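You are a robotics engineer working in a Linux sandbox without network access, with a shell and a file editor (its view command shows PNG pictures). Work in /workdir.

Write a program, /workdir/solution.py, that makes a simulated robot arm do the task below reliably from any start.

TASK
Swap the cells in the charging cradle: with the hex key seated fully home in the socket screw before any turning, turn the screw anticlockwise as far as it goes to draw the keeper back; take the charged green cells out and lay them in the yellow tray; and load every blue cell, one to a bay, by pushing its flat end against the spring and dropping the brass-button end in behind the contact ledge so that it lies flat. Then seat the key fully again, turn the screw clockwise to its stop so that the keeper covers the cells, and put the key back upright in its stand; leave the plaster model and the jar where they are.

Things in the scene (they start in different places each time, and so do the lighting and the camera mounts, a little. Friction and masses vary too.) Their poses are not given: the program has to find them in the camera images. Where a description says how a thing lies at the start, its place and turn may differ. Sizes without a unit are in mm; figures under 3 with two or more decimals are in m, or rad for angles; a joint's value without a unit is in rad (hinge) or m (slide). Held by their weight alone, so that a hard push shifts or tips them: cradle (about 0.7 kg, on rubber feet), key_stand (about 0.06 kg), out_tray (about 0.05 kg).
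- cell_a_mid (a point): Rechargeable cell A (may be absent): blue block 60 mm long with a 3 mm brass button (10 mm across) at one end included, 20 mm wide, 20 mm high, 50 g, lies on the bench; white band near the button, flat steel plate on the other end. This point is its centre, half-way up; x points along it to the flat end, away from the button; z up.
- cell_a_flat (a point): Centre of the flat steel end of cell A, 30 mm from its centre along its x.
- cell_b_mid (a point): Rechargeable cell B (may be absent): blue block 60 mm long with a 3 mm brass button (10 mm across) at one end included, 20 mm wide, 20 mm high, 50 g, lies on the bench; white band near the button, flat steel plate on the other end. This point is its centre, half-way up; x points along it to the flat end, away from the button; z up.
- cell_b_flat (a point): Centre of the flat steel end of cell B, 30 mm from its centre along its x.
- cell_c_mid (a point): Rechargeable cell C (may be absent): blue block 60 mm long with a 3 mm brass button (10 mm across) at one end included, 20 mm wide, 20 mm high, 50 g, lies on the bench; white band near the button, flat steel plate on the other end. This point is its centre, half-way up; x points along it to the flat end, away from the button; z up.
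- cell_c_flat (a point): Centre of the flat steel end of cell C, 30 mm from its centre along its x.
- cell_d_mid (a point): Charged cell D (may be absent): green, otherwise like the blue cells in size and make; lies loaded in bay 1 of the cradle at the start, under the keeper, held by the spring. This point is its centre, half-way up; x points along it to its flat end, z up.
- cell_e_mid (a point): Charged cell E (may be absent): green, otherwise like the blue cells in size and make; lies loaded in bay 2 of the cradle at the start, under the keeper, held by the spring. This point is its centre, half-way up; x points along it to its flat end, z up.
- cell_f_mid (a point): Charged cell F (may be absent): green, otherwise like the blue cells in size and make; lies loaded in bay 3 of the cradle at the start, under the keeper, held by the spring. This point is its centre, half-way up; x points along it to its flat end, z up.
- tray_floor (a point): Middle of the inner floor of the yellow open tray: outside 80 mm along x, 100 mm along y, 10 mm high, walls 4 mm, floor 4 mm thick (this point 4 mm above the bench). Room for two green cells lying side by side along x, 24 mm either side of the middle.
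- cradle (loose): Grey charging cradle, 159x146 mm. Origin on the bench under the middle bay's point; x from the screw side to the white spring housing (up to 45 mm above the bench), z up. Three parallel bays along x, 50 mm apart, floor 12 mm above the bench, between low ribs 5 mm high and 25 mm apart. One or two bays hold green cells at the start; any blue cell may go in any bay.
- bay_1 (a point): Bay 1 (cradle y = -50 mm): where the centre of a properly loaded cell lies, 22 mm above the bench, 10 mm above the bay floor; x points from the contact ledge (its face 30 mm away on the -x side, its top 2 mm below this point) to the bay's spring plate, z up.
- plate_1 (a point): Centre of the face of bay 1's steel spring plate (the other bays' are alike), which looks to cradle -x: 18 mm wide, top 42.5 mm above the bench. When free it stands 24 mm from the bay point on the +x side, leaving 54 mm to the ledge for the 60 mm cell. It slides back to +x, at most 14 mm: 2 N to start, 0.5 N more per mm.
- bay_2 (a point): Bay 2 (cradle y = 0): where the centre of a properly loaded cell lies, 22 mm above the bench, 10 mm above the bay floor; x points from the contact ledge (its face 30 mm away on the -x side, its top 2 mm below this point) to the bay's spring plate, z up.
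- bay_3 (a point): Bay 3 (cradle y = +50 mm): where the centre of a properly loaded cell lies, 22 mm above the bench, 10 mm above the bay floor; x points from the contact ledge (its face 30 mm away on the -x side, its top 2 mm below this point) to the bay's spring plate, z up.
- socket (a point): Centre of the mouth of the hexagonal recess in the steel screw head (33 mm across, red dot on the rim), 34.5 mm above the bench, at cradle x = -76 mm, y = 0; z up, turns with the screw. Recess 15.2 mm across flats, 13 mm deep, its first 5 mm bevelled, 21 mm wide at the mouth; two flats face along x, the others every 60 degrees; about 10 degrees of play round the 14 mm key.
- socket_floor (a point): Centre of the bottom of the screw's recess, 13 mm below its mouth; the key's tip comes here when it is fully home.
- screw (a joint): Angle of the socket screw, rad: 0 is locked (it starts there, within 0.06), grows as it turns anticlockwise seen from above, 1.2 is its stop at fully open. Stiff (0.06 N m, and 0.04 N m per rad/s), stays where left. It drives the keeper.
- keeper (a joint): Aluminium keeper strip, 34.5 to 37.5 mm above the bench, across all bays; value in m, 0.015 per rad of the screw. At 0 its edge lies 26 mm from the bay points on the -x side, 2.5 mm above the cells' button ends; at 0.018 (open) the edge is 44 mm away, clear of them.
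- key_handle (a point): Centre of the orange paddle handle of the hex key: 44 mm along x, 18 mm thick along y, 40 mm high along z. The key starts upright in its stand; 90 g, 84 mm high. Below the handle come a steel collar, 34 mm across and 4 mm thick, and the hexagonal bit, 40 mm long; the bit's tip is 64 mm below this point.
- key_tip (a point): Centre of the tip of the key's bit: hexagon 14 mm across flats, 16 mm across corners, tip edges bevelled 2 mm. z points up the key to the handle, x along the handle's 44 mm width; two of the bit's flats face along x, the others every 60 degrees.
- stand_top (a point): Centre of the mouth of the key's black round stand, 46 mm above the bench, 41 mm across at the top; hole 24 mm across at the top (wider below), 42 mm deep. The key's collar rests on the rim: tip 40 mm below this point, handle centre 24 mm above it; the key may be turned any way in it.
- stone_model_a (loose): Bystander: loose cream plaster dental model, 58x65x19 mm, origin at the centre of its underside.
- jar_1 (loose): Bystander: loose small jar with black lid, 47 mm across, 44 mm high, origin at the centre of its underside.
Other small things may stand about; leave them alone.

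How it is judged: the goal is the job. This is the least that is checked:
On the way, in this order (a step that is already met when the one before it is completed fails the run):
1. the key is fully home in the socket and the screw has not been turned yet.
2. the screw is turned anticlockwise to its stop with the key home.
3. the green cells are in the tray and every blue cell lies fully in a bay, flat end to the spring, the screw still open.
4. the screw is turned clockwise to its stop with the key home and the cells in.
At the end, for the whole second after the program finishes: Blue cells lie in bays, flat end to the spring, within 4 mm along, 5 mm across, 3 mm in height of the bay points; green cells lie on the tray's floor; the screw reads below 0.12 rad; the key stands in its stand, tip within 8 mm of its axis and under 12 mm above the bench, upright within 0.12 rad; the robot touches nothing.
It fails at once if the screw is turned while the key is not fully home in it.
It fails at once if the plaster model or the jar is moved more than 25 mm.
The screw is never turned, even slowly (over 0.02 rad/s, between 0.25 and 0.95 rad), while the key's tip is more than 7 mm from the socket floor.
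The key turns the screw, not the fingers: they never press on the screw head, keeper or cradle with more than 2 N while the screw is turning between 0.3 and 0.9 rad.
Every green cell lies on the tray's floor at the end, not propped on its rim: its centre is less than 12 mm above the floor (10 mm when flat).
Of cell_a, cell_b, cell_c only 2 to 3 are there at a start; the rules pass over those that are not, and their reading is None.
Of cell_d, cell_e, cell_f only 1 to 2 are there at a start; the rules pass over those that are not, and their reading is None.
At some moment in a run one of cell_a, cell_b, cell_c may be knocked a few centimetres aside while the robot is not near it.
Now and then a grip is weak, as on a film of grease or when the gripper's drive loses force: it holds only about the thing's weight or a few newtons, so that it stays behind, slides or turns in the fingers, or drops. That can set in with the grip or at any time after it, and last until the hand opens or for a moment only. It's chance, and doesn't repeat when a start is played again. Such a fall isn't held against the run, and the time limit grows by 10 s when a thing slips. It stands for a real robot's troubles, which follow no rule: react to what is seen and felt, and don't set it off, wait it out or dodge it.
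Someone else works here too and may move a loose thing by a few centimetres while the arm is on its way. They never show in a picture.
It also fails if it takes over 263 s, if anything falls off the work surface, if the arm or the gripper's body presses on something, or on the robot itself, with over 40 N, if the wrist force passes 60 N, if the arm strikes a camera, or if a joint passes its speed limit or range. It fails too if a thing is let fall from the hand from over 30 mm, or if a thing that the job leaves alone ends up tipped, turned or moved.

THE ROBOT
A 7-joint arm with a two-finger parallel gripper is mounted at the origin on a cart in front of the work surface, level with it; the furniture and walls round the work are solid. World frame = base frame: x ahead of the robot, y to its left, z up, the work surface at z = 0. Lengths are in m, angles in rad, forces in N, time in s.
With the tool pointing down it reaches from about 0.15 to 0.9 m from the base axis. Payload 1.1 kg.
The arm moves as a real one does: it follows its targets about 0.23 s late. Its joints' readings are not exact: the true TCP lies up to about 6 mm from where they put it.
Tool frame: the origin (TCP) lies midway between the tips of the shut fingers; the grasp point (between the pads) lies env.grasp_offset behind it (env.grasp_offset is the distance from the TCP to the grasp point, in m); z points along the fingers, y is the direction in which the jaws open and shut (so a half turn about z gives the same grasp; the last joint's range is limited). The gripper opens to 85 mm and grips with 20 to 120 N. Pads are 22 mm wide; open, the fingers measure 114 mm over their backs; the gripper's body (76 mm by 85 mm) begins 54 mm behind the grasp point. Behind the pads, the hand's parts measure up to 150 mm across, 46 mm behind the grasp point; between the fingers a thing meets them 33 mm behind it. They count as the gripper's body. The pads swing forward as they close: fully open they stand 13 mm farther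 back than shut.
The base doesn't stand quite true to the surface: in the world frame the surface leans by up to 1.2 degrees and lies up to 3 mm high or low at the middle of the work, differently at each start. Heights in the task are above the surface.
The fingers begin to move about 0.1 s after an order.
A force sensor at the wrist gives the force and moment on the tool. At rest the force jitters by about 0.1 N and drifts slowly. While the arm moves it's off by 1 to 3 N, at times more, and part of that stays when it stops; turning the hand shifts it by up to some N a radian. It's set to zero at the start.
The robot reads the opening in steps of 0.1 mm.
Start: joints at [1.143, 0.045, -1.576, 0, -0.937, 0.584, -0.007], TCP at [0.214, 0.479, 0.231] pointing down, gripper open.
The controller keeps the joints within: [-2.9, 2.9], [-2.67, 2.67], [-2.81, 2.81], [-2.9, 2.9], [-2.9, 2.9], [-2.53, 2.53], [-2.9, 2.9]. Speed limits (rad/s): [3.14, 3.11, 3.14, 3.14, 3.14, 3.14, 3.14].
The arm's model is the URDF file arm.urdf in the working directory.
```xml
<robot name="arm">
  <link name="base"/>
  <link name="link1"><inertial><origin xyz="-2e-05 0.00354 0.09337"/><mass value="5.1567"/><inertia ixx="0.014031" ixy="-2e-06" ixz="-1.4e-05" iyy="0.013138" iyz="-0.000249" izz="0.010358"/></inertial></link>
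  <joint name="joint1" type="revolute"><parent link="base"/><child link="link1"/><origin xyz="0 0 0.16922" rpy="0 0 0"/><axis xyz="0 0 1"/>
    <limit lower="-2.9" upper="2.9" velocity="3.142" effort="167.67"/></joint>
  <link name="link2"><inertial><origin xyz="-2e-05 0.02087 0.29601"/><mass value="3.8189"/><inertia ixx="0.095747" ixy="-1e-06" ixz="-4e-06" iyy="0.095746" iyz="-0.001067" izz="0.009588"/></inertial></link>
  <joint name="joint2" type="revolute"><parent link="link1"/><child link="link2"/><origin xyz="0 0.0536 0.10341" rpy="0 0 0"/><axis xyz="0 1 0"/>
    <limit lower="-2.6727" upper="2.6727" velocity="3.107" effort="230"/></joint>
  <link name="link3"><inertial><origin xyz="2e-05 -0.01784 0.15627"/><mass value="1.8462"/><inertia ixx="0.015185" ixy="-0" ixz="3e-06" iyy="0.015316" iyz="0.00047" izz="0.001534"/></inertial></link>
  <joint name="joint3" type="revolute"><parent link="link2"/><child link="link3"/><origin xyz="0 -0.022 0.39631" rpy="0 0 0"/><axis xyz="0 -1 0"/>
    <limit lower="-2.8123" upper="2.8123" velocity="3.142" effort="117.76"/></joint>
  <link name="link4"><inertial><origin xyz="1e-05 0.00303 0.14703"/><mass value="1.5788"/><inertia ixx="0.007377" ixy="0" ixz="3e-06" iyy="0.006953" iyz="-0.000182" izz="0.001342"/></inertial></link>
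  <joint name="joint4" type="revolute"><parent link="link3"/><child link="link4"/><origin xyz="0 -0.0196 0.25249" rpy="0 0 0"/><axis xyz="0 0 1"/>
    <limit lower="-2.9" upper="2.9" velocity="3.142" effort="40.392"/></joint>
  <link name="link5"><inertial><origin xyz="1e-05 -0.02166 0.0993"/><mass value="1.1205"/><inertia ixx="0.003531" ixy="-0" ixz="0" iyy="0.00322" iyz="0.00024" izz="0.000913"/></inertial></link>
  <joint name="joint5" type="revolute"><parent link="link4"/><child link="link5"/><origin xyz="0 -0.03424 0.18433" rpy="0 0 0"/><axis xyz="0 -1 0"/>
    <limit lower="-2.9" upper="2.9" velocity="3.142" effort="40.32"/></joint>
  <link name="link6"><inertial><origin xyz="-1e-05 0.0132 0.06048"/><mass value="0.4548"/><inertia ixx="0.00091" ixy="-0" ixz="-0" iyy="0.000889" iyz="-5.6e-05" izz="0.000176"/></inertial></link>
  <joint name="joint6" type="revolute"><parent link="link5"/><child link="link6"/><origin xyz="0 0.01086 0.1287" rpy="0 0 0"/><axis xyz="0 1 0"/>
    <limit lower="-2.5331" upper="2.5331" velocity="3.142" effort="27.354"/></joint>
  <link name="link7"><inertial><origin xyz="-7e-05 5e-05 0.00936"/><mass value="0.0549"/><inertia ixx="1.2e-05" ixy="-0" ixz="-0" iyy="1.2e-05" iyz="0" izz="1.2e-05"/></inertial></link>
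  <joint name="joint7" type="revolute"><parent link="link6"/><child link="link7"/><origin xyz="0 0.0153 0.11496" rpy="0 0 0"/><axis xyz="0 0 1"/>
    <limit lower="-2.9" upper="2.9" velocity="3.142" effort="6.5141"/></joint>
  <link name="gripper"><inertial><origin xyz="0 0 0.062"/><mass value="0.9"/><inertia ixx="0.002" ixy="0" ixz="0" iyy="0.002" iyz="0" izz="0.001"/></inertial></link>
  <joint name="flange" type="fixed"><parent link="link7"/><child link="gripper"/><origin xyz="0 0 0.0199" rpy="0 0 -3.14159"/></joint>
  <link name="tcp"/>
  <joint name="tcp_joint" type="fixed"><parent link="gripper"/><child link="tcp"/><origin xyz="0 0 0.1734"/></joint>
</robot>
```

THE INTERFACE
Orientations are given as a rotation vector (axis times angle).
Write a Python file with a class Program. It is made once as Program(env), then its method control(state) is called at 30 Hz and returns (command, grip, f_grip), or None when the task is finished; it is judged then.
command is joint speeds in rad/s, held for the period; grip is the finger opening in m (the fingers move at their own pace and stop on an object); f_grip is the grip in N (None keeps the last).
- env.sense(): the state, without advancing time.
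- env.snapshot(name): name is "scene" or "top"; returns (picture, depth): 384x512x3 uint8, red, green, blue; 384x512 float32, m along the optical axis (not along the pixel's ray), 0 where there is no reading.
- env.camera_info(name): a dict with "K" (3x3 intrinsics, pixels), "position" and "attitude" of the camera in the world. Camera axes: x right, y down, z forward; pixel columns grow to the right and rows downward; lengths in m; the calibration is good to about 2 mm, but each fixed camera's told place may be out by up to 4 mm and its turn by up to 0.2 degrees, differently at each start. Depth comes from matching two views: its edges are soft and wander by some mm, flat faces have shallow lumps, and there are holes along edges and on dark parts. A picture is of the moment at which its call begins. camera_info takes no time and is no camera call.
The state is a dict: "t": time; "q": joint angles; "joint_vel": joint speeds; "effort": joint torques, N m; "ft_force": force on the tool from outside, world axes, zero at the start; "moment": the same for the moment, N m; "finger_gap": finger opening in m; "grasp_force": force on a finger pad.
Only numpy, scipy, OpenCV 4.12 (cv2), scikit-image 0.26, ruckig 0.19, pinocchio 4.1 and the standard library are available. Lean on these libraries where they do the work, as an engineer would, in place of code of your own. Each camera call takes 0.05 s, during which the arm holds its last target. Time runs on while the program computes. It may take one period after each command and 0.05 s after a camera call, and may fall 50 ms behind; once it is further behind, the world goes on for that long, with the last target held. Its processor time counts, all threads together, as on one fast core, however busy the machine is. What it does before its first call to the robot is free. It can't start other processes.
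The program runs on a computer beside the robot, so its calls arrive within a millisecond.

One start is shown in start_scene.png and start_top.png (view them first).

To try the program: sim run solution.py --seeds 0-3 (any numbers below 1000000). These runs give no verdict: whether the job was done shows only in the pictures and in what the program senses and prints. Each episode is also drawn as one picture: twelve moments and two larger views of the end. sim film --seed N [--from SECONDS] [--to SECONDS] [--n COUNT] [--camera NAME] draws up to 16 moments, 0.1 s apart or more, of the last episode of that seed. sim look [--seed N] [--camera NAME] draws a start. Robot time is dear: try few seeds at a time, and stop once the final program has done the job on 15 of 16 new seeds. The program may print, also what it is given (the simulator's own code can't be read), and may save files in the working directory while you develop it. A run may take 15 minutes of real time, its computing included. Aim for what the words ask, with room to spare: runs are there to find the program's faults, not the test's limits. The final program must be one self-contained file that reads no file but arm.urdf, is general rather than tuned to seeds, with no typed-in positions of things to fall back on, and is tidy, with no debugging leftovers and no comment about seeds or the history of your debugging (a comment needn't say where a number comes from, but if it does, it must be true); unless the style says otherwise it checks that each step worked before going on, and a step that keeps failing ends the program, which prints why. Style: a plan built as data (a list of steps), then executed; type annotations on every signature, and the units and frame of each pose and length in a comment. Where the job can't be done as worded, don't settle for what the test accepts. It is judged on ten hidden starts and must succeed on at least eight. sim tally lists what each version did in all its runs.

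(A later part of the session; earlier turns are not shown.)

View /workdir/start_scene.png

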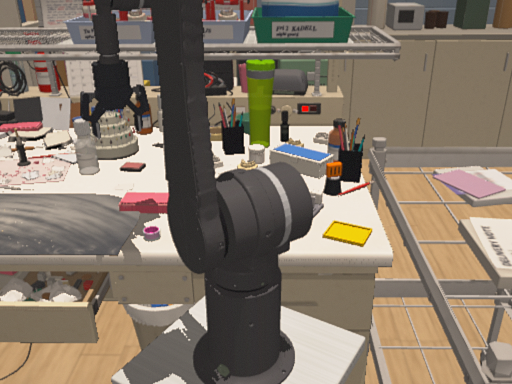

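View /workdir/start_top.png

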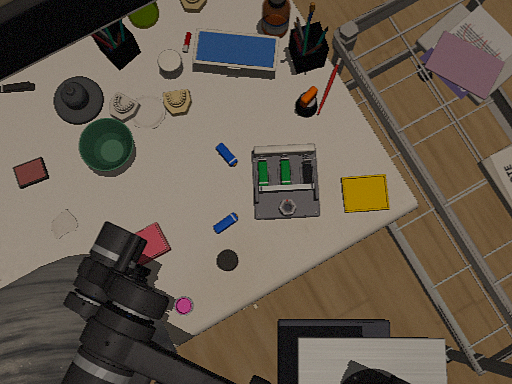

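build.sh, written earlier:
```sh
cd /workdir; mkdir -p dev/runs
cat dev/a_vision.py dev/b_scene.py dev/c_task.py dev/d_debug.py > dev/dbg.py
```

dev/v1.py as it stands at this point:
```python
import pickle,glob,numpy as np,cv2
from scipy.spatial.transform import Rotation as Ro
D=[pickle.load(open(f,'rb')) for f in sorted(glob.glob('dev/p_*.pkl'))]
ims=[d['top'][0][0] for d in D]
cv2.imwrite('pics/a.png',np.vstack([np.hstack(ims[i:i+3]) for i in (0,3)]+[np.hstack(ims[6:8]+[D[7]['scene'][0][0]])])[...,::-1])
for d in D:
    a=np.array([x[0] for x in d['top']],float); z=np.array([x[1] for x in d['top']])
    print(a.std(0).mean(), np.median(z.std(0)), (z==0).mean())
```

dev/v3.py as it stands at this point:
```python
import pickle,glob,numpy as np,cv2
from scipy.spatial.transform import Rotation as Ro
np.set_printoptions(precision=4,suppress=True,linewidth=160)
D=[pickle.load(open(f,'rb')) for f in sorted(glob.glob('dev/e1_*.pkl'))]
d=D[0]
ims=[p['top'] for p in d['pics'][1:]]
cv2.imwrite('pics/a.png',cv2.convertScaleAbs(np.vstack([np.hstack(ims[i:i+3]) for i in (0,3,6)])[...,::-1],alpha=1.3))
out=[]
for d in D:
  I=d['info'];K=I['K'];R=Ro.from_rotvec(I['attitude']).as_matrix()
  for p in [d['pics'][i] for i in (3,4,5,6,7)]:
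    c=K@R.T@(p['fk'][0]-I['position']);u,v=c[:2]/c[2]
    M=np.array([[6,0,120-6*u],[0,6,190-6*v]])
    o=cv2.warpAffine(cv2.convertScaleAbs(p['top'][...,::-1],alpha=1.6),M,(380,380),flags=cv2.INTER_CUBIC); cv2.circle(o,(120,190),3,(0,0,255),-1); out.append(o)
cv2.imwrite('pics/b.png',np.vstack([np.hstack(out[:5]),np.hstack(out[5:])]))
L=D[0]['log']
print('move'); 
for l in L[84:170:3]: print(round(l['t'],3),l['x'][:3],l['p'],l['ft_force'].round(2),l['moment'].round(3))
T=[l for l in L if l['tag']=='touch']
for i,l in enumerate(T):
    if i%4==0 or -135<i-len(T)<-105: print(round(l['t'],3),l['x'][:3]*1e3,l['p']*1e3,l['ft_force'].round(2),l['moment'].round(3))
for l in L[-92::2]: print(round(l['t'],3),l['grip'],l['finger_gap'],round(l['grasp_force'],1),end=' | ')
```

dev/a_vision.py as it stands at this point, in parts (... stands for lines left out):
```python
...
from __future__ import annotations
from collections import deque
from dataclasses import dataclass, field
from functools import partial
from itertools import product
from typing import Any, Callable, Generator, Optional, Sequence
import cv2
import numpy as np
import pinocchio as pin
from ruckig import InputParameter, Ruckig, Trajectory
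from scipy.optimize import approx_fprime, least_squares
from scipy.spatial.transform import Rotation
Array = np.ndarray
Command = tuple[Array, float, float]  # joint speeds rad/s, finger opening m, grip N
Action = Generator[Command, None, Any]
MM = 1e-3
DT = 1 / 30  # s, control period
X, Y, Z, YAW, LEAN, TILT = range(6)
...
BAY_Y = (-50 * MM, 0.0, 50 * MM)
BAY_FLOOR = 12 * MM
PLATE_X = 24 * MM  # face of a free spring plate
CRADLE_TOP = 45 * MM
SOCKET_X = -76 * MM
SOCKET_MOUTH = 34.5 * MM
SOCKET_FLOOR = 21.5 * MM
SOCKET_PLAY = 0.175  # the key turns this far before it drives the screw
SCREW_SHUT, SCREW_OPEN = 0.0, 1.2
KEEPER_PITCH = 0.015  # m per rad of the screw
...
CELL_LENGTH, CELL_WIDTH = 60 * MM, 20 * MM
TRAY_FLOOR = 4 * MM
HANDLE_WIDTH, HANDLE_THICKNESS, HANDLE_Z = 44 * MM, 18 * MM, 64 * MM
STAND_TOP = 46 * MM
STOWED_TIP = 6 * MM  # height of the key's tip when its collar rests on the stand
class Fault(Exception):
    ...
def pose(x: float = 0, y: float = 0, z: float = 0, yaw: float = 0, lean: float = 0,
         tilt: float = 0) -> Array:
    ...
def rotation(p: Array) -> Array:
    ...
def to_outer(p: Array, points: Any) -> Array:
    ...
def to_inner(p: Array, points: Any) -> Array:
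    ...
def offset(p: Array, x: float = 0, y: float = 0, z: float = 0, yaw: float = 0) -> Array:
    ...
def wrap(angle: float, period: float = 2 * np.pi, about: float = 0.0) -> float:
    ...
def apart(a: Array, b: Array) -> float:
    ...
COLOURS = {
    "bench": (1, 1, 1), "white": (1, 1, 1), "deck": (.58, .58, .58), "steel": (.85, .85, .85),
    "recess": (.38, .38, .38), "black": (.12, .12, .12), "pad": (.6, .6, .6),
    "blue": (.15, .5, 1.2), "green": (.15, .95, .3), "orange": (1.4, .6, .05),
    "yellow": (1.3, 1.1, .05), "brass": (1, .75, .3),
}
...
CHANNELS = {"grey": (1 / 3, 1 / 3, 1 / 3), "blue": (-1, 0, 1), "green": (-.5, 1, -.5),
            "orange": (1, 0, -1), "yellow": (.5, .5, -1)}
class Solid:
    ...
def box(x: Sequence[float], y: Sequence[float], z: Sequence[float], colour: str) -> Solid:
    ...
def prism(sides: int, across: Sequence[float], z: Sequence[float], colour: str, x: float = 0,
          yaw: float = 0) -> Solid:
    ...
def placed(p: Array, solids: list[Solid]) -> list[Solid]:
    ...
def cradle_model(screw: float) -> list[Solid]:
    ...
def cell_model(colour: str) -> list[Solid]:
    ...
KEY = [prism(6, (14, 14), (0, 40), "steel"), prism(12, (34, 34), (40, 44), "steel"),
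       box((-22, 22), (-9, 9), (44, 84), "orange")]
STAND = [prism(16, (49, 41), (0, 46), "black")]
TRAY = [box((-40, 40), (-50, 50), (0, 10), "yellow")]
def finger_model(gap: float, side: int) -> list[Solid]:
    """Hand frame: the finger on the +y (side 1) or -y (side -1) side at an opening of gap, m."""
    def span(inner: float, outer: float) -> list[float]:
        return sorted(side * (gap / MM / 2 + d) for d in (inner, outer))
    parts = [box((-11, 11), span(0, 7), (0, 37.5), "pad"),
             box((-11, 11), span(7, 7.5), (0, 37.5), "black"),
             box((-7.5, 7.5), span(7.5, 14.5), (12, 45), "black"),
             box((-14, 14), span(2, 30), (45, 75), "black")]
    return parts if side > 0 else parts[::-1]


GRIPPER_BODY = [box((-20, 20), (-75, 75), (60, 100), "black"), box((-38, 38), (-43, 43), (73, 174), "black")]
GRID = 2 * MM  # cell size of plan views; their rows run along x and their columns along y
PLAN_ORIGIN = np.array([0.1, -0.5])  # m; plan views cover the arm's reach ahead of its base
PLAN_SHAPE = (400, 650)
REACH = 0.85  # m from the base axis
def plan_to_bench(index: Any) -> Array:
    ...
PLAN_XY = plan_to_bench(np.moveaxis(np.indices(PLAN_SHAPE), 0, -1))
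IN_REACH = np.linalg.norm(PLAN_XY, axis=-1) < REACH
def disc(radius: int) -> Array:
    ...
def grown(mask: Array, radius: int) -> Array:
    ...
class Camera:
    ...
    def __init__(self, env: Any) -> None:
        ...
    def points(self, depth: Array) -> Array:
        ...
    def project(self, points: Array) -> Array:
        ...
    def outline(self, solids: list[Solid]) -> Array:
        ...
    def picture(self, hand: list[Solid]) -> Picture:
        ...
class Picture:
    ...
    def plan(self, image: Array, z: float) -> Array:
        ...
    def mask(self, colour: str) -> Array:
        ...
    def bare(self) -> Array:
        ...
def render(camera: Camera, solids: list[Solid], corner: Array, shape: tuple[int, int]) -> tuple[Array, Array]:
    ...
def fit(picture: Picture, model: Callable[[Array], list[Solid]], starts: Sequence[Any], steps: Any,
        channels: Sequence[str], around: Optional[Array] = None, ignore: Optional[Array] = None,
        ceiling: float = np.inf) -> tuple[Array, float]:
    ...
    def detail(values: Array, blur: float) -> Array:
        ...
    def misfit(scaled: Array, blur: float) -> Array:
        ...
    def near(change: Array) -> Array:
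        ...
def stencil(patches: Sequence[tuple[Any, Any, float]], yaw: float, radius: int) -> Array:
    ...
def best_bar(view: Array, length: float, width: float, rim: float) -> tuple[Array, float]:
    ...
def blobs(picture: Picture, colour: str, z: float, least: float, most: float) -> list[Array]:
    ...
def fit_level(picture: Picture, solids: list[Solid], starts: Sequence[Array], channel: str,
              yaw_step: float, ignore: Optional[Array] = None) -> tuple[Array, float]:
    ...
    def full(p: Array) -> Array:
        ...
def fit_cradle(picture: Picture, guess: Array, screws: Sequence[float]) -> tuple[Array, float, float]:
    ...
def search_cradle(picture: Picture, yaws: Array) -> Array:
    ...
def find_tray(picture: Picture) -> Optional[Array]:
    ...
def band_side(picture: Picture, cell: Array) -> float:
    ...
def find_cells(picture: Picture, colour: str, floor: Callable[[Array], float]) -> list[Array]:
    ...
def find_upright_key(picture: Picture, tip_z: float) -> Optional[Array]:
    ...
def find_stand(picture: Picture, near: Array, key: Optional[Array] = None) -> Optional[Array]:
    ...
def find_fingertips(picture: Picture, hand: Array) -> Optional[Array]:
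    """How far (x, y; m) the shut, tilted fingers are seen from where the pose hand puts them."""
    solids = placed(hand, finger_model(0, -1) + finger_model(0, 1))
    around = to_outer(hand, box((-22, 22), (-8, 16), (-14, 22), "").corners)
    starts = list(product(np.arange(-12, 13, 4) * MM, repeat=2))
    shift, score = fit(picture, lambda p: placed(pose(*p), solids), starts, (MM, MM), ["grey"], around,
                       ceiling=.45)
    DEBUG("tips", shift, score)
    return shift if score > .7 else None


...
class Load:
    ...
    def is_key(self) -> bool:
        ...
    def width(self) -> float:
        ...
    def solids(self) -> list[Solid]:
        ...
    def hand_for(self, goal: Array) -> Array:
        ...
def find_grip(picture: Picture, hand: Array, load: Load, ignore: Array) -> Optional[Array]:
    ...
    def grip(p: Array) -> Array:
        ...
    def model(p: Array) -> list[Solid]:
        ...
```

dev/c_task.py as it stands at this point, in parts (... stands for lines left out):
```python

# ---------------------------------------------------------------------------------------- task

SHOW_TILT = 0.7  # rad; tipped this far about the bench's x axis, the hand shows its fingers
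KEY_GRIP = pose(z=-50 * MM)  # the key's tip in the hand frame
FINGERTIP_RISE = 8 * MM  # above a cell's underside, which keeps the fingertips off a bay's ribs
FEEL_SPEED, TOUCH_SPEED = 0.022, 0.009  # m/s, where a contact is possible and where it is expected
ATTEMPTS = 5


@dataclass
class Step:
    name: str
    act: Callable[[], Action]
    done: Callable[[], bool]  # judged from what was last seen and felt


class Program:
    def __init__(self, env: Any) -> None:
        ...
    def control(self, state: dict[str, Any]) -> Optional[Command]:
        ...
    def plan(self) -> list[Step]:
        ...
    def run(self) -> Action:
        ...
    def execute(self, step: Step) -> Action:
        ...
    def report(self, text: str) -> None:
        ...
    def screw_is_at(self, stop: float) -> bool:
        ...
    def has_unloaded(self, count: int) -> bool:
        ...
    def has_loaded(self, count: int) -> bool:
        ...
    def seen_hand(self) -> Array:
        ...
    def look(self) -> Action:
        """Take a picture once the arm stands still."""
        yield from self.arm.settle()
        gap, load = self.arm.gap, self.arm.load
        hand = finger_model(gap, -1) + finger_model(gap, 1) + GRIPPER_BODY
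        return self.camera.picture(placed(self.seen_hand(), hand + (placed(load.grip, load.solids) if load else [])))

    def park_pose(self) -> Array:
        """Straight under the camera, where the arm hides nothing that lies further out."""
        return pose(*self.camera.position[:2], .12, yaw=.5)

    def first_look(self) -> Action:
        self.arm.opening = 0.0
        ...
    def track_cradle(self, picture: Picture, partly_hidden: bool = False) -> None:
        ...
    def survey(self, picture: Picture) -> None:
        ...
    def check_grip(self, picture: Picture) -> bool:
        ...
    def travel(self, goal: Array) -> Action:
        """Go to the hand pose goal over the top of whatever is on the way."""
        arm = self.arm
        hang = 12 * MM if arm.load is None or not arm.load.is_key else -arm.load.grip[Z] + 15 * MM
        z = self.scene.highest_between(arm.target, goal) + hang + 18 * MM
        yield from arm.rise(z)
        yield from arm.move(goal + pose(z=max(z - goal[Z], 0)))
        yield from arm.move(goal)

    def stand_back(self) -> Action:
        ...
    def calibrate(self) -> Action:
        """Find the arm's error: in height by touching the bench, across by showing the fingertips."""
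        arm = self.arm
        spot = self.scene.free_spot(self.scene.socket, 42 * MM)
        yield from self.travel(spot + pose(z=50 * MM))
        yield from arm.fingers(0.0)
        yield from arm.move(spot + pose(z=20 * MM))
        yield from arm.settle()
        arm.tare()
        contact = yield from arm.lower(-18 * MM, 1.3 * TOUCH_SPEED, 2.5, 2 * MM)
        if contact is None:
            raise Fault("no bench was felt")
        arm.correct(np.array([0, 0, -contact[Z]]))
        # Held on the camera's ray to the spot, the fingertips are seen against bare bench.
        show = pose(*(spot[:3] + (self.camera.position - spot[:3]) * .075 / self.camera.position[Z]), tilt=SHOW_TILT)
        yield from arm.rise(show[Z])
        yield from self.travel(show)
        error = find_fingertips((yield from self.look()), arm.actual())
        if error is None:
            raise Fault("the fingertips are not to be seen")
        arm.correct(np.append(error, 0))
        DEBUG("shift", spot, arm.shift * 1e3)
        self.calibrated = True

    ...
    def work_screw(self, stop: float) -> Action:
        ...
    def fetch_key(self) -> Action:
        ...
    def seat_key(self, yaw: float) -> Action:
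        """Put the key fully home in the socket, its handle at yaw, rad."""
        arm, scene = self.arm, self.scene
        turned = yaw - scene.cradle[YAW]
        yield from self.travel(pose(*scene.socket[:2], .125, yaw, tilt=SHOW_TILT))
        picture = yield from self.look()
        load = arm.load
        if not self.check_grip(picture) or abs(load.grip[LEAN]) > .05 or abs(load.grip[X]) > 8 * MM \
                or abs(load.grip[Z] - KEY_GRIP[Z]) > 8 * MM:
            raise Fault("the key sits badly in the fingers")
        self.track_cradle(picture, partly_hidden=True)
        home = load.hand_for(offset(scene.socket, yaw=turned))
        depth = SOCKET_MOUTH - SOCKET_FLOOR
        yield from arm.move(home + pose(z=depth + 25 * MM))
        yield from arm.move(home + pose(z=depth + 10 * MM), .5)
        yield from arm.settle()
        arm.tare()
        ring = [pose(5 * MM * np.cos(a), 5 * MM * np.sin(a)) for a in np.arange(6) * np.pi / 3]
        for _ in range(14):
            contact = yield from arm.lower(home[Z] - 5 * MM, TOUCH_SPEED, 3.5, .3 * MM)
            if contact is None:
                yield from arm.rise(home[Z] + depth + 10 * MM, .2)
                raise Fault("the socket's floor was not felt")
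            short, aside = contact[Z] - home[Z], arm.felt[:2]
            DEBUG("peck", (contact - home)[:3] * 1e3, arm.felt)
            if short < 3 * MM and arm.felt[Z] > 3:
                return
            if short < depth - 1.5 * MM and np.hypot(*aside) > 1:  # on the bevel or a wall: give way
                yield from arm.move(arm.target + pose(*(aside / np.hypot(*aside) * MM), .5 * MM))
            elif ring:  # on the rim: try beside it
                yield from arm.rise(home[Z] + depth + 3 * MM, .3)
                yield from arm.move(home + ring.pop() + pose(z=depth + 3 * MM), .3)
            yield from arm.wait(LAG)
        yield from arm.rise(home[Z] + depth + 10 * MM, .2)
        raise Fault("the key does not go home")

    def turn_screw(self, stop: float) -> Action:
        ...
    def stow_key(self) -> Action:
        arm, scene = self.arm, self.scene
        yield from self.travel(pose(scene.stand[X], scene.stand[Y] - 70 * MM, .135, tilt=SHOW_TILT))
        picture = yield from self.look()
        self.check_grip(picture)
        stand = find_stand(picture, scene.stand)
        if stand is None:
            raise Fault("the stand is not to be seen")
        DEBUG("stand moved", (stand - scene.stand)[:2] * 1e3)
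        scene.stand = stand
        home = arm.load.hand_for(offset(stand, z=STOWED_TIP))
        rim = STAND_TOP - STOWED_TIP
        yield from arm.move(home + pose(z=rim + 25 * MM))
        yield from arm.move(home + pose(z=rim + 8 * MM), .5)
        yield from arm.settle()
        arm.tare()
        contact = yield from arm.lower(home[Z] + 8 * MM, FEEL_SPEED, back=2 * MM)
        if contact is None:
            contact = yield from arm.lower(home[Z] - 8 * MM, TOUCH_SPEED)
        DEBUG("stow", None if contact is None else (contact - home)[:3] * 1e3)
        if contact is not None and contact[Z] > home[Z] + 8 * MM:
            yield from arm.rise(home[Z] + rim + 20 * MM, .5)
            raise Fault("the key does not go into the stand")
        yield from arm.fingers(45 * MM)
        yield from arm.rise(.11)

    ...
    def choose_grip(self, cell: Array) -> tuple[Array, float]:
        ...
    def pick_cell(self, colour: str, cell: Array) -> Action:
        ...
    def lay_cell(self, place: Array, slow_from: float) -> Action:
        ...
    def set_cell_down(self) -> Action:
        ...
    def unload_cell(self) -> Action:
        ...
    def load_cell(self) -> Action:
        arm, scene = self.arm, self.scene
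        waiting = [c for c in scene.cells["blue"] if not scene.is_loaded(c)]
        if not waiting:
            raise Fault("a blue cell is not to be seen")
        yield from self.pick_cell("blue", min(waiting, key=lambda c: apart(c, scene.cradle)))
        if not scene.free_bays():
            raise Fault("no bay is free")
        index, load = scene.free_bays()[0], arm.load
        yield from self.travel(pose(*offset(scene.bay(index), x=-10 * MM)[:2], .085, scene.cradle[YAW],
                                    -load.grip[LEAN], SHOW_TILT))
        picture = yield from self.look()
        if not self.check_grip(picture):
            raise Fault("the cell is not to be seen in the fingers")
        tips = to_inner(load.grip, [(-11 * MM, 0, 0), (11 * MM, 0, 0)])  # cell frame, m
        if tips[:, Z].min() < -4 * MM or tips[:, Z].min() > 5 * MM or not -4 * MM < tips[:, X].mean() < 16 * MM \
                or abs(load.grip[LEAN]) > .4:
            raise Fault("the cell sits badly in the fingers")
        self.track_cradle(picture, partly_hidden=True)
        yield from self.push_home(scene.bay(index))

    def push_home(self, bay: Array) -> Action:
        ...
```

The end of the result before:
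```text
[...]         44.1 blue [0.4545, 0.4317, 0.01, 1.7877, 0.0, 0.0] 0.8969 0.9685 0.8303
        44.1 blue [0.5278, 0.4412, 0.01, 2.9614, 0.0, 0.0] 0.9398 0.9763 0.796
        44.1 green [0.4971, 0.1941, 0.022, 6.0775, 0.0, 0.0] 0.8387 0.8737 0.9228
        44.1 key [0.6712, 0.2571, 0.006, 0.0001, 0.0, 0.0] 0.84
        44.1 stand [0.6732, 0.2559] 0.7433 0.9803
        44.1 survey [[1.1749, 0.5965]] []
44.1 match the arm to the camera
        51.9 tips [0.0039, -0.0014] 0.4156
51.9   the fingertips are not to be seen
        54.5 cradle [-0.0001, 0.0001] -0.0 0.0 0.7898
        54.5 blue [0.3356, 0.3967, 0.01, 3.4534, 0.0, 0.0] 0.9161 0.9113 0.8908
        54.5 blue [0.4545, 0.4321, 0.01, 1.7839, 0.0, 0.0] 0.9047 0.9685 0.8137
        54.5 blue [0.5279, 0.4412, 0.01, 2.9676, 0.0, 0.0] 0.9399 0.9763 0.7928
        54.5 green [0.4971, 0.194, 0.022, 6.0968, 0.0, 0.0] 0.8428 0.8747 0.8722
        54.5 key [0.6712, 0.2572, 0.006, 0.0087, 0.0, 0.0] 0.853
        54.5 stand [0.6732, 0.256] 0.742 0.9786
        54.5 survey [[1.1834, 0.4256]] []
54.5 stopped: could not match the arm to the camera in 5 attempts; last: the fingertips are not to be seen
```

```bash
cd /workdir; cat > dev/lib.py <<'E'
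import pickle,glob,sys,numpy as np,cv2
sys.path.insert(0,'dev')
src=''.join(open('dev/'+f).read() for f in ('a_vision.py','b_scene.py','c_task.py'))
exec(src)
np.set_printoptions(precision=4,suppress=True,linewidth=200)
def DEBUG(*a): print('    ',*[np.round(x,4) if not isinstance(x,str) and x is not None else x for x in a])
def load(name):
    f=sorted(glob.glob('dev/runs/*.pkl'))[name] if isinstance(name,int) else glob.glob('dev/runs/*%s.pkl'%name)[0]
    d=pickle.load(open(f,'rb')); cam=Camera.__new__(Camera); vars(cam).update(d['cam'])
    for p in d['pics']: p['pic']=Picture(cam,p['rgb'].astype('f4'),p['points'].astype('f8'),p['hidden'])
    return d
def overlay(pic,solids,c,S=640,f=5,text=''):
    uv=pic.camera.project(np.asarray(c,float)); M=np.array([[f,0,S/2-f*uv[0]],[0,f,S/2-f*uv[1]]])
    o=cv2.warpAffine((np.sqrt(pic.rgb[...,::-1].clip(0))*220).clip(0,255).astype('u1'),M,(S,S),flags=cv2.INTER_CUBIC)
    for s in solids:
        p=pic.camera.project(s.corners)@M[:,:2].T+M[:,2]
        cv2.polylines(o,[cv2.convexHull((p*16).astype(np.int32))],True,(255,0,255),1,cv2.LINE_AA,4)
    cv2.putText(o,text,(5,20),0,.6,(0,0,255),2)
    return o
def sheet(ims,n,name='pics/a.png'):
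    ims=ims+[ims[0]*0]*(-len(ims)%n)
    cv2.imwrite(name,np.vstack([np.hstack(ims[i:i+n]) for i in range(0,len(ims),n)]))
E
cat > dev/t2.py <<'E'
exec(open('dev/lib.py').read())
d=load(-1);p=d['pics'][1];h=p['hand'];print(h)
ims=[overlay(p['pic'],[],h[:3],470,3)]
s=find_fingertips(p['pic'],h)
ims+=[overlay(p['pic'],[],h[:3],470,14),overlay(p['pic'],placed(h+pose(.0035,-.0011),finger_model(0,1)),h[:3],470,14)]
ims+=[ims[0]]
for f in sorted(glob.glob('dev/e1_*.pkl')):
    e=pickle.load(open(f,'rb'));I=e['info'];cam=Camera.__new__(Camera);cam.matrix=I['K']@Rotation.from_rotvec(I['attitude']).as_matrix().T@np.c_[np.eye(3),-I['position']]
    for i in (3,4,5,8):
        q=e['pics'][i];pic=Picture(cam,q['top']/170,None,None);h=pose(*q['fk'][0],q['x'][3],0,q['x'][4]) if i!=8 else pose(*q['fk'][0],0,.45,0)
        ims.append(overlay(pic,placed(h,finger_model(0,1)[:3]+finger_model(0,-1)[1:]),h[:3],470,14))
sheet(ims,4)
E
python dev/t2.py
```

View /workdir/pics/a.png

```text
[0.3756 0.3119 0.0763 0.0011 0.     0.7   ]
     tips [ 0.0036 -0.0011] 0.4023
```

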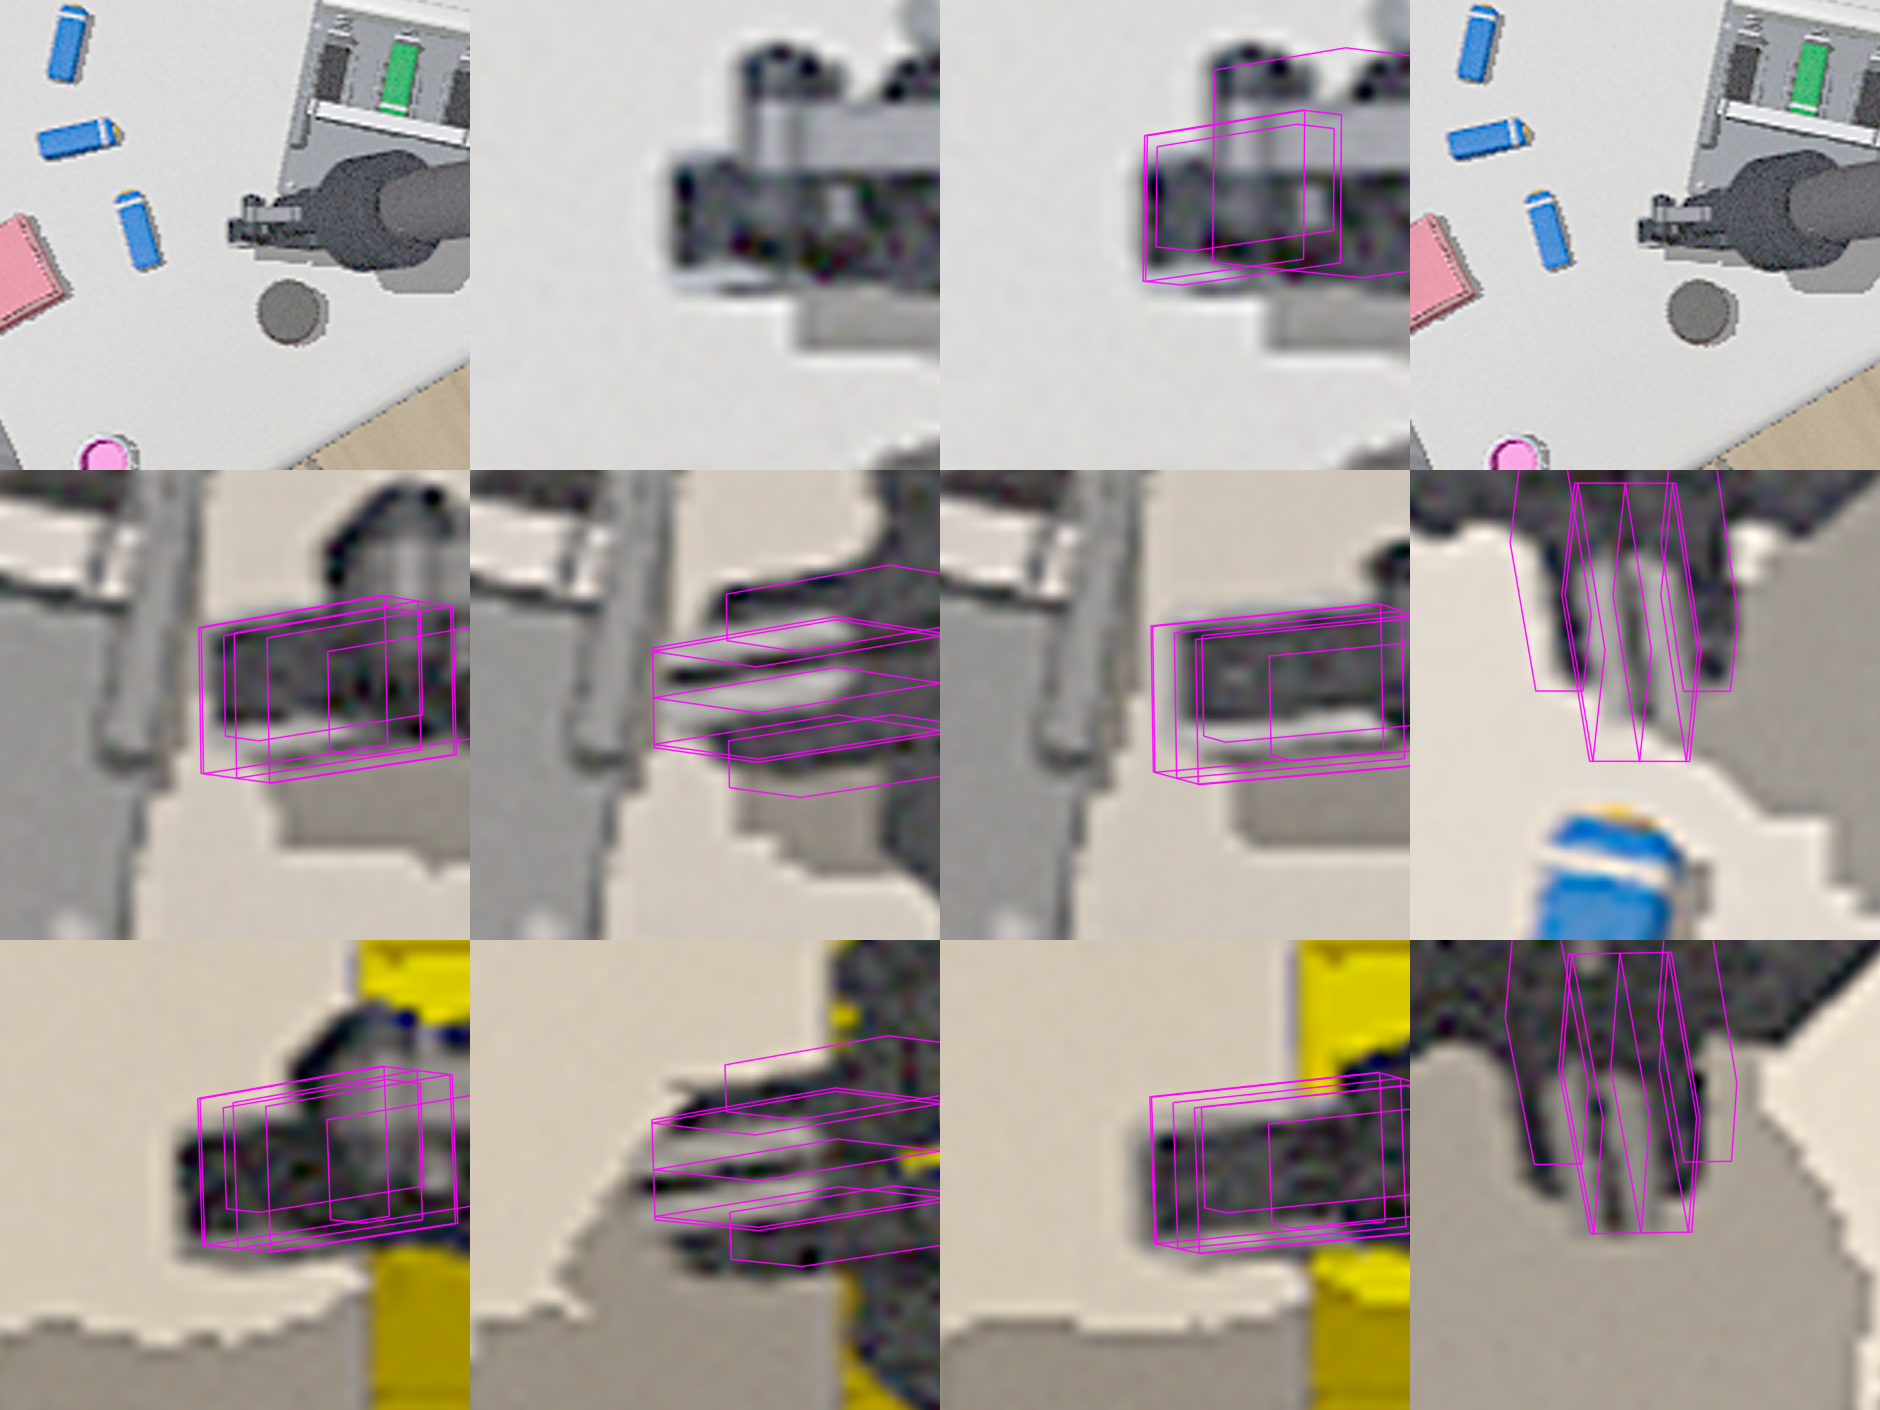

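```bash
cd /workdir; cat > dev/t3.py <<'E'
exec(open('dev/lib.py').read())
def fm(side,z0,yo,w,t):
    sp=lambda a,b:sorted((side*a,side*b))
    P=[box((-11,11),sp(0,.9),(0,37.5),'black'),box((-11,11),sp(.9,t),(0,37.5),'pad'),box((-w,w),sp(t,yo),(z0,50),'black')]
    return P
ims=[]
for f in sorted(glob.glob('dev/e1_*.pkl')):
    e=pickle.load(open(f,'rb'));I=e['info'];cam=Camera.__new__(Camera);cam.matrix=I['K']@Rotation.from_rotvec(I['attitude']).as_matrix().T@np.c_[np.eye(3),-I['position']];cam.rays=np.zeros((384,512,3))
    for i in (3,4,5,6):
        q=e['pics'][i];pic=Picture(cam,(q['top']/np.median(q['top'][180:300,150:250],axis=(0,1))).astype('f4'),None,None);h=pose(*q['fk'][0],q['x'][3],0,q['x'][4])
        def model(p):
            g=(5,12.5,p[2],6.5) if i!=4 else (p[2],p[3],7.7,6.5)
            return placed(h+pose(p[0],p[1]),(fm(-1,*g)[::-1]+fm(1,*g)) if i!=4 else (fm(1,*g)[::-1]+fm(-1,*g)))
        ar=to_outer(h,box((-14,14),(-10,14),(-3,12),'').corners)
        st=[(a*MM,b*MM,*((7.5,) if i!=4 else (5,12.5))) for a in range(-8,9,2) for b in range(-8,9,2)]
        p,s=fit(pic,model,st,(MM,MM,1,1)[:len(st[0])],['grey'],ar)
        print(i,p[:2]*1e3,p[2:],s); ims.append(overlay(pic,model(p),h[:3],470,14))
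sheet(ims,4)
E
python dev/t3.py
```

View /workdir/pics/a.png

```text
3 [ 2.2911 -2.1311] [6.9894] 0.32531722084846815
4 [ 2.9649 -3.6371] [ 4.1208 13.4169] 0.3565022229249142
5 [ 2.8544 -1.8199] [7.0472] 0.5016150097876559
6 [ 3.1348 -2.3209] [6.889] 0.8222196527083218
3 [-3.2999  3.7867] [6.5542] 0.505069550992931
4 [-2.85    4.7292] [ 7.0708 13.7919] 0.6026680836916443
5 [-3.0543  3.6664] [7.2181] 0.7904594284687663
6 [-2.5543  2.8244] [6.8506] 0.6681260253872335
```

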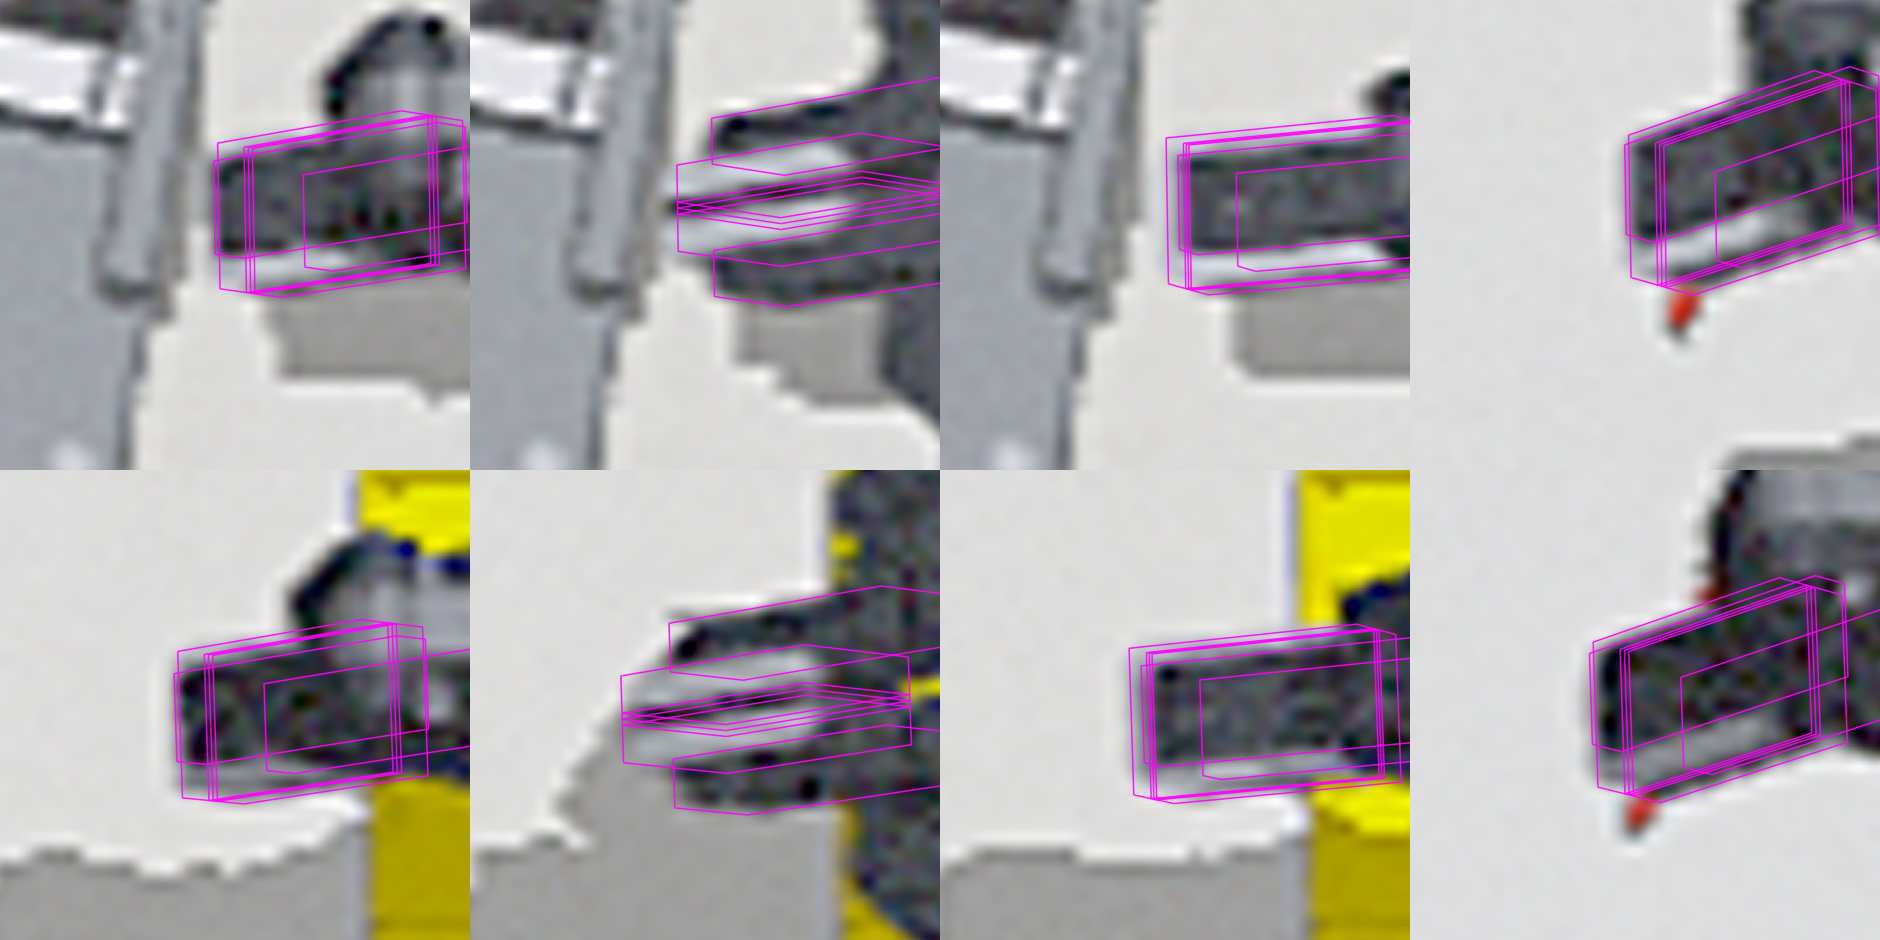

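```bash
cd /workdir; python - <<'E'
s=open('dev/a_vision.py').read()
a=s.index('    parts = [box((-11, 11), span(0, 7)');b=s.index('    return parts if side')
s=s[:a]+'''    parts = [box((-11, 11), span(0, 6.5), (0, 37.5), "pad"), box((-7, 7), span(6.5, 13), (5.5, 50), "black"),
             box((-14, 14), span(2, 30), (45, 75), "black")]
'''+s[b:]
a=s.index('    around = to_outer(hand, box((-22, 22), (-8, 16)');b=s.index('@dataclass\nclass Load')
s=s[:a]+'''    shift = np.zeros(2)
    for reach in (12, 2):  # mm; a wide search, then a close fit
        window = box((-11 - reach, 11 + reach), (0, 13), (-reach, 10 + reach), "")
        starts = shift + np.array(list(product(np.linspace(-reach, reach, 7 if reach > 2 else 3), repeat=2))) * MM
        shift, score = fit(picture, lambda p: placed(pose(*p), solids), starts, (MM, MM), ["grey"],
                           to_outer(hand + pose(*shift), window.corners), ceiling=.5)
        DEBUG("tips", shift, score)
    return shift if score > .55 else None


'''+s[b:]
open('dev/a_vision.py','w').write(s)
s=open('dev/c_task.py').read()
s=s.replace('''SHOW_TILT = 0.7  # rad; tipped this far about the bench's x axis, the hand shows its fingers''','''SHOW_ANGLE = 0.9  # rad; tipped this far away from the camera's ray, the hand shows its fingers''')
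s=s.replace('''    def park_pose(''','''    def show_pose(self, hand: Array) -> Array:
        """The pose hand, tilted so that the camera sees the fingers and their load."""
        ray = hand[:3] - self.camera.position
        return hand + pose(tilt=SHOW_ANGLE + np.arctan2(ray[Y], -ray[Z]))

    def park_pose(''')
s=s.replace("show = pose(*(spot[:3] + (self.camera.position - spot[:3]) * .075 / self.camera.position[Z]), tilt=SHOW_TILT)","show = self.show_pose(pose(*(spot[:3] + (self.camera.position - spot[:3]) * .09 / self.camera.position[Z])))")
s=s.replace("pose(*scene.socket[:2], .125, yaw, tilt=SHOW_TILT)","self.show_pose(pose(*scene.socket[:2], .125, yaw))")
s=s.replace("pose(scene.stand[X], scene.stand[Y] - 70 * MM, .135, tilt=SHOW_TILT)","self.show_pose(pose(scene.stand[X], scene.stand[Y] - 70 * MM, .135))")
s=s.replace('''        yield from self.travel(pose(*offset(scene.bay(index), x=-10 * MM)[:2], .085, scene.cradle[YAW],
                                    -load.grip[LEAN], SHOW_TILT))''','''        above = pose(*offset(scene.bay(index), x=-10 * MM)[:2], .09, scene.cradle[YAW], -load.grip[LEAN])
        yield from self.travel(self.show_pose(above))''')
s=s.replace("        z = self.scene.highest_between(arm.target, goal) + hang + 18 * MM\n","        z = self.scene.highest_between(arm.target, goal) + hang + 18 * MM\n")
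open('dev/c_task.py','w').write(s)
E
cat > dev/go.sh <<'E'
cd /workdir; sh dev/build.sh; mkdir -p dev/old; mv dev/runs/* dev/old/ 2>/dev/null
sim run ${2:-dev/dbg.py} --seeds $1 > dev/last.log; cat dev/last.log
E
sh dev/go.sh 0; grep -v -E ' (blue|green) \[' dev/runs/*.txt
```

```text
seed 0: ran (114.45 s, 5.47 s of it while the program computed)
  peaks (forces smoothed over 0.04 s; joint_speed as a share of its limit): {'wrist_N': 19.4, 'joint_speed': 0.46}; upsets: ['cell_a knocked at 46.3 s']
  printed:
    dev/runs/1799223057990
       1.5 s  match the arm to the camera
      13.1 s  open the keeper
      15.7 s    the key has been moved
      23.4 s    the key sits badly in the fingers
      34.9 s  open the keeper
      37.8 s    the key has been moved
      45.5 s    the key sits badly in the fingers
      57.4 s  open the keeper
      60.0 s    the key has been moved
      67.8 s    the key sits badly in the fingers
      79.4 s  open the keeper
      82.0 s    the key has been moved
      89.8 s    the key sits badly in the fingers
     101.5 s  open the keeper
     104.6 s    the key has been moved
     109.6 s    the load slipped out of the fingers
     112.5 s  stopped: could not open the keeper in 5 attempts; last: the load slipped out of the fingers
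seed 0 drawn, picture: /workdir/pics/film_12_0.png
1 run
        1.5 cradle [-0.0001, 0.0001] -0.0 0.0 0.7898
        1.5 key [0.6712, 0.2571, 0.006, 0.0136, 0.0, 0.0] 0.8426
        1.5 stand [0.6733, 0.2561] 0.7417 0.9794
        1.5 survey [[1.2511, 0.4628]] []
1.5 match the arm to the camera
        10.3 tips [0.0018, -0.0015] 0.9243
        10.3 tips [0.0018, -0.0015] 0.9312
        10.3 shift [0.384, 0.314, 0.0, 0.0, 0.0, 0.0] [1.785, -1.4788, 7.907]
        13.1 cradle [0.0, 0.0] 0.0 0.0 0.787
        13.1 key [0.6712, 0.2572, 0.006, 0.0151, 0.0, 0.0] 0.8438
        13.1 stand [0.673, 0.256] 0.7457 0.9785
        13.1 survey [[1.4984, 0.572]] []
13.1 open the keeper
        15.7 key [0.6616, 0.2569, 0.006, -0.0029, 0.0, 0.0] 0.5737
15.7   the key has been moved
        20.0 grasp 17.228 58.8553 [-0.5867, -0.1256, 5.4174]
        23.4 grip orange [10.3294, 0.1598, 0.0743] 0.6178
        23.4 grip again orange [10.2299, 0.2629, 0.0581] 0.6175
23.4   the key sits badly in the fingers
        25.7 grip orange [-0.7195, 1.0951, 0.0207] 0.631
        25.7 grip again orange [-0.7443, 1.0262, 0.0202] 0.5712
        25.7 stand [0.6731, 0.256] 0.7906 0.9234
        25.7 stand moved [11.4219, -0.9123]
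        31.5 stow [0.5953, 0.097, 0.2026]
        34.9 cradle [-0.0001, 0.0001] -0.0 0.0 0.7885
        34.9 key [0.6729, 0.2566, 0.006, -0.0087, 0.0, 0.0] 0.8513
        34.9 stand [0.6735, 0.256] 0.7528 0.9827
        34.9 survey [[1.1708, 0.6039]] []
34.9 open the keeper
        37.8 key [0.663, 0.2568, 0.006, 0.0229, 0.0, 0.0] 0.6543
37.8   the key has been moved
        42.1 grasp 17.228 58.6494 [-0.4594, -0.191, 2.2177]
        45.5 grip orange [10.216, 0.3342, 0.0526] 0.6278
        45.5 grip again orange [10.5652, 0.3193, 0.0814] 0.6123
45.5   the key sits badly in the fingers
        47.8 grip orange [-0.854, 1.0418, 0.0114] 0.6299
        47.8 grip again orange [-0.8529, 1.1246, 0.0163] 0.5714
        47.8 stand [0.6726, 0.2563] 0.7908 0.9214
        47.8 stand moved [9.6359, -0.4875]
        53.7 stow [0.5978, 0.0884, 0.0236]
        57.4 cradle [-0.0, 0.0] -0.0 0.0 0.7888
        57.4 key [0.6722, 0.2568, 0.006, 0.0041, 0.0, 0.0] 0.8504
        57.4 stand [0.6732, 0.256] 0.7524 0.979
        57.4 survey [[1.3333, 0.4891]] []
57.4 open the keeper
        60.0 key [0.663, 0.2569, 0.006, 0.0208, 0.0, 0.0] 0.6019
60.0   the key has been moved
        64.3 grasp 17.228 58.6946 [-0.3562, -0.2237, 3.9102]
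        67.8 grip orange [9.3607, 0.5121, 0.0305] 0.6264
        67.8 grip again orange [9.4284, 0.4767, -0.0188] 0.6361
67.8   the key sits badly in the fingers
        70.1 grip orange [-0.2765, 0.775, -0.0133] 0.6108
        70.1 grip again orange [-0.2967, 0.7852, -0.0159] 0.5527
        70.1 stand [0.6725, 0.2563] 0.791 0.9214
        70.1 stand moved [9.5334, -0.5189]
        76.0 stow [0.5983, 0.091, 0.029]
        79.4 cradle [-0.0, 0.0] -0.0 0.0 0.7896
        79.4 key [0.6721, 0.2562, 0.006, -0.0102, 0.0, 0.0] 0.8182
        79.4 stand [0.6732, 0.256] 0.7486 0.9756
        79.4 survey [[1.1387, 0.4965]] []
79.4 open the keeper
        82.0 key [0.6642, 0.2569, 0.006, 0.0221, 0.0, 0.0] 0.5817
82.0   the key has been moved
        86.3 grasp 17.228 58.7525 [-0.5023, -0.1002, 2.8717]
        89.8 grip orange [8.2142, 0.4976, -0.0201] 0.6362
        89.8 grip again orange [8.1174, 0.4673, -0.0353] 0.6289
89.8   the key sits badly in the fingers
        92.1 grip orange [0.2883, 0.7135, -0.0265] 0.6051
        92.1 grip again orange [0.2596, 0.7877, -0.025] 0.5361
        92.1 stand [0.673, 0.2564] 0.7973 0.9225
        92.1 stand moved [8.7888, -0.5688]
        98.1 stow [0.8483, 0.1444, -0.7869]
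        101.5 cradle [-0.0, 0.0] -0.0 0.0 0.7888
        101.5 key [0.6722, 0.2571, 0.006, 0.0158, 0.0, 0.0] 0.8373
        101.5 stand [0.6734, 0.2565] 0.7382 0.9735
        101.5 survey [[0.9836, 0.4674]] []
101.5 open the keeper
        104.6 key [0.6621, 0.2571, 0.006, 0.021, 0.0, 0.0] 0.5958
104.6   the key has been moved
        108.9 grasp 17.228 58.6681 [-0.3654, -0.1779, 2.8676]
109.6   the load slipped out of the fingers
        112.5 cradle [0.0, 0.0] 0.0 0.0 0.7889
        112.5 key [0.6752, 0.2574, 0.006, 0.0202, 0.0, 0.0] 0.8092
        112.5 stand [0.6734, 0.2566] 0.7312 0.9765
        112.5 survey [[1.1322, 0.6077]] []
112.5 stopped: could not open the keeper in 5 attempts; last: the load slipped out of the fingers
```

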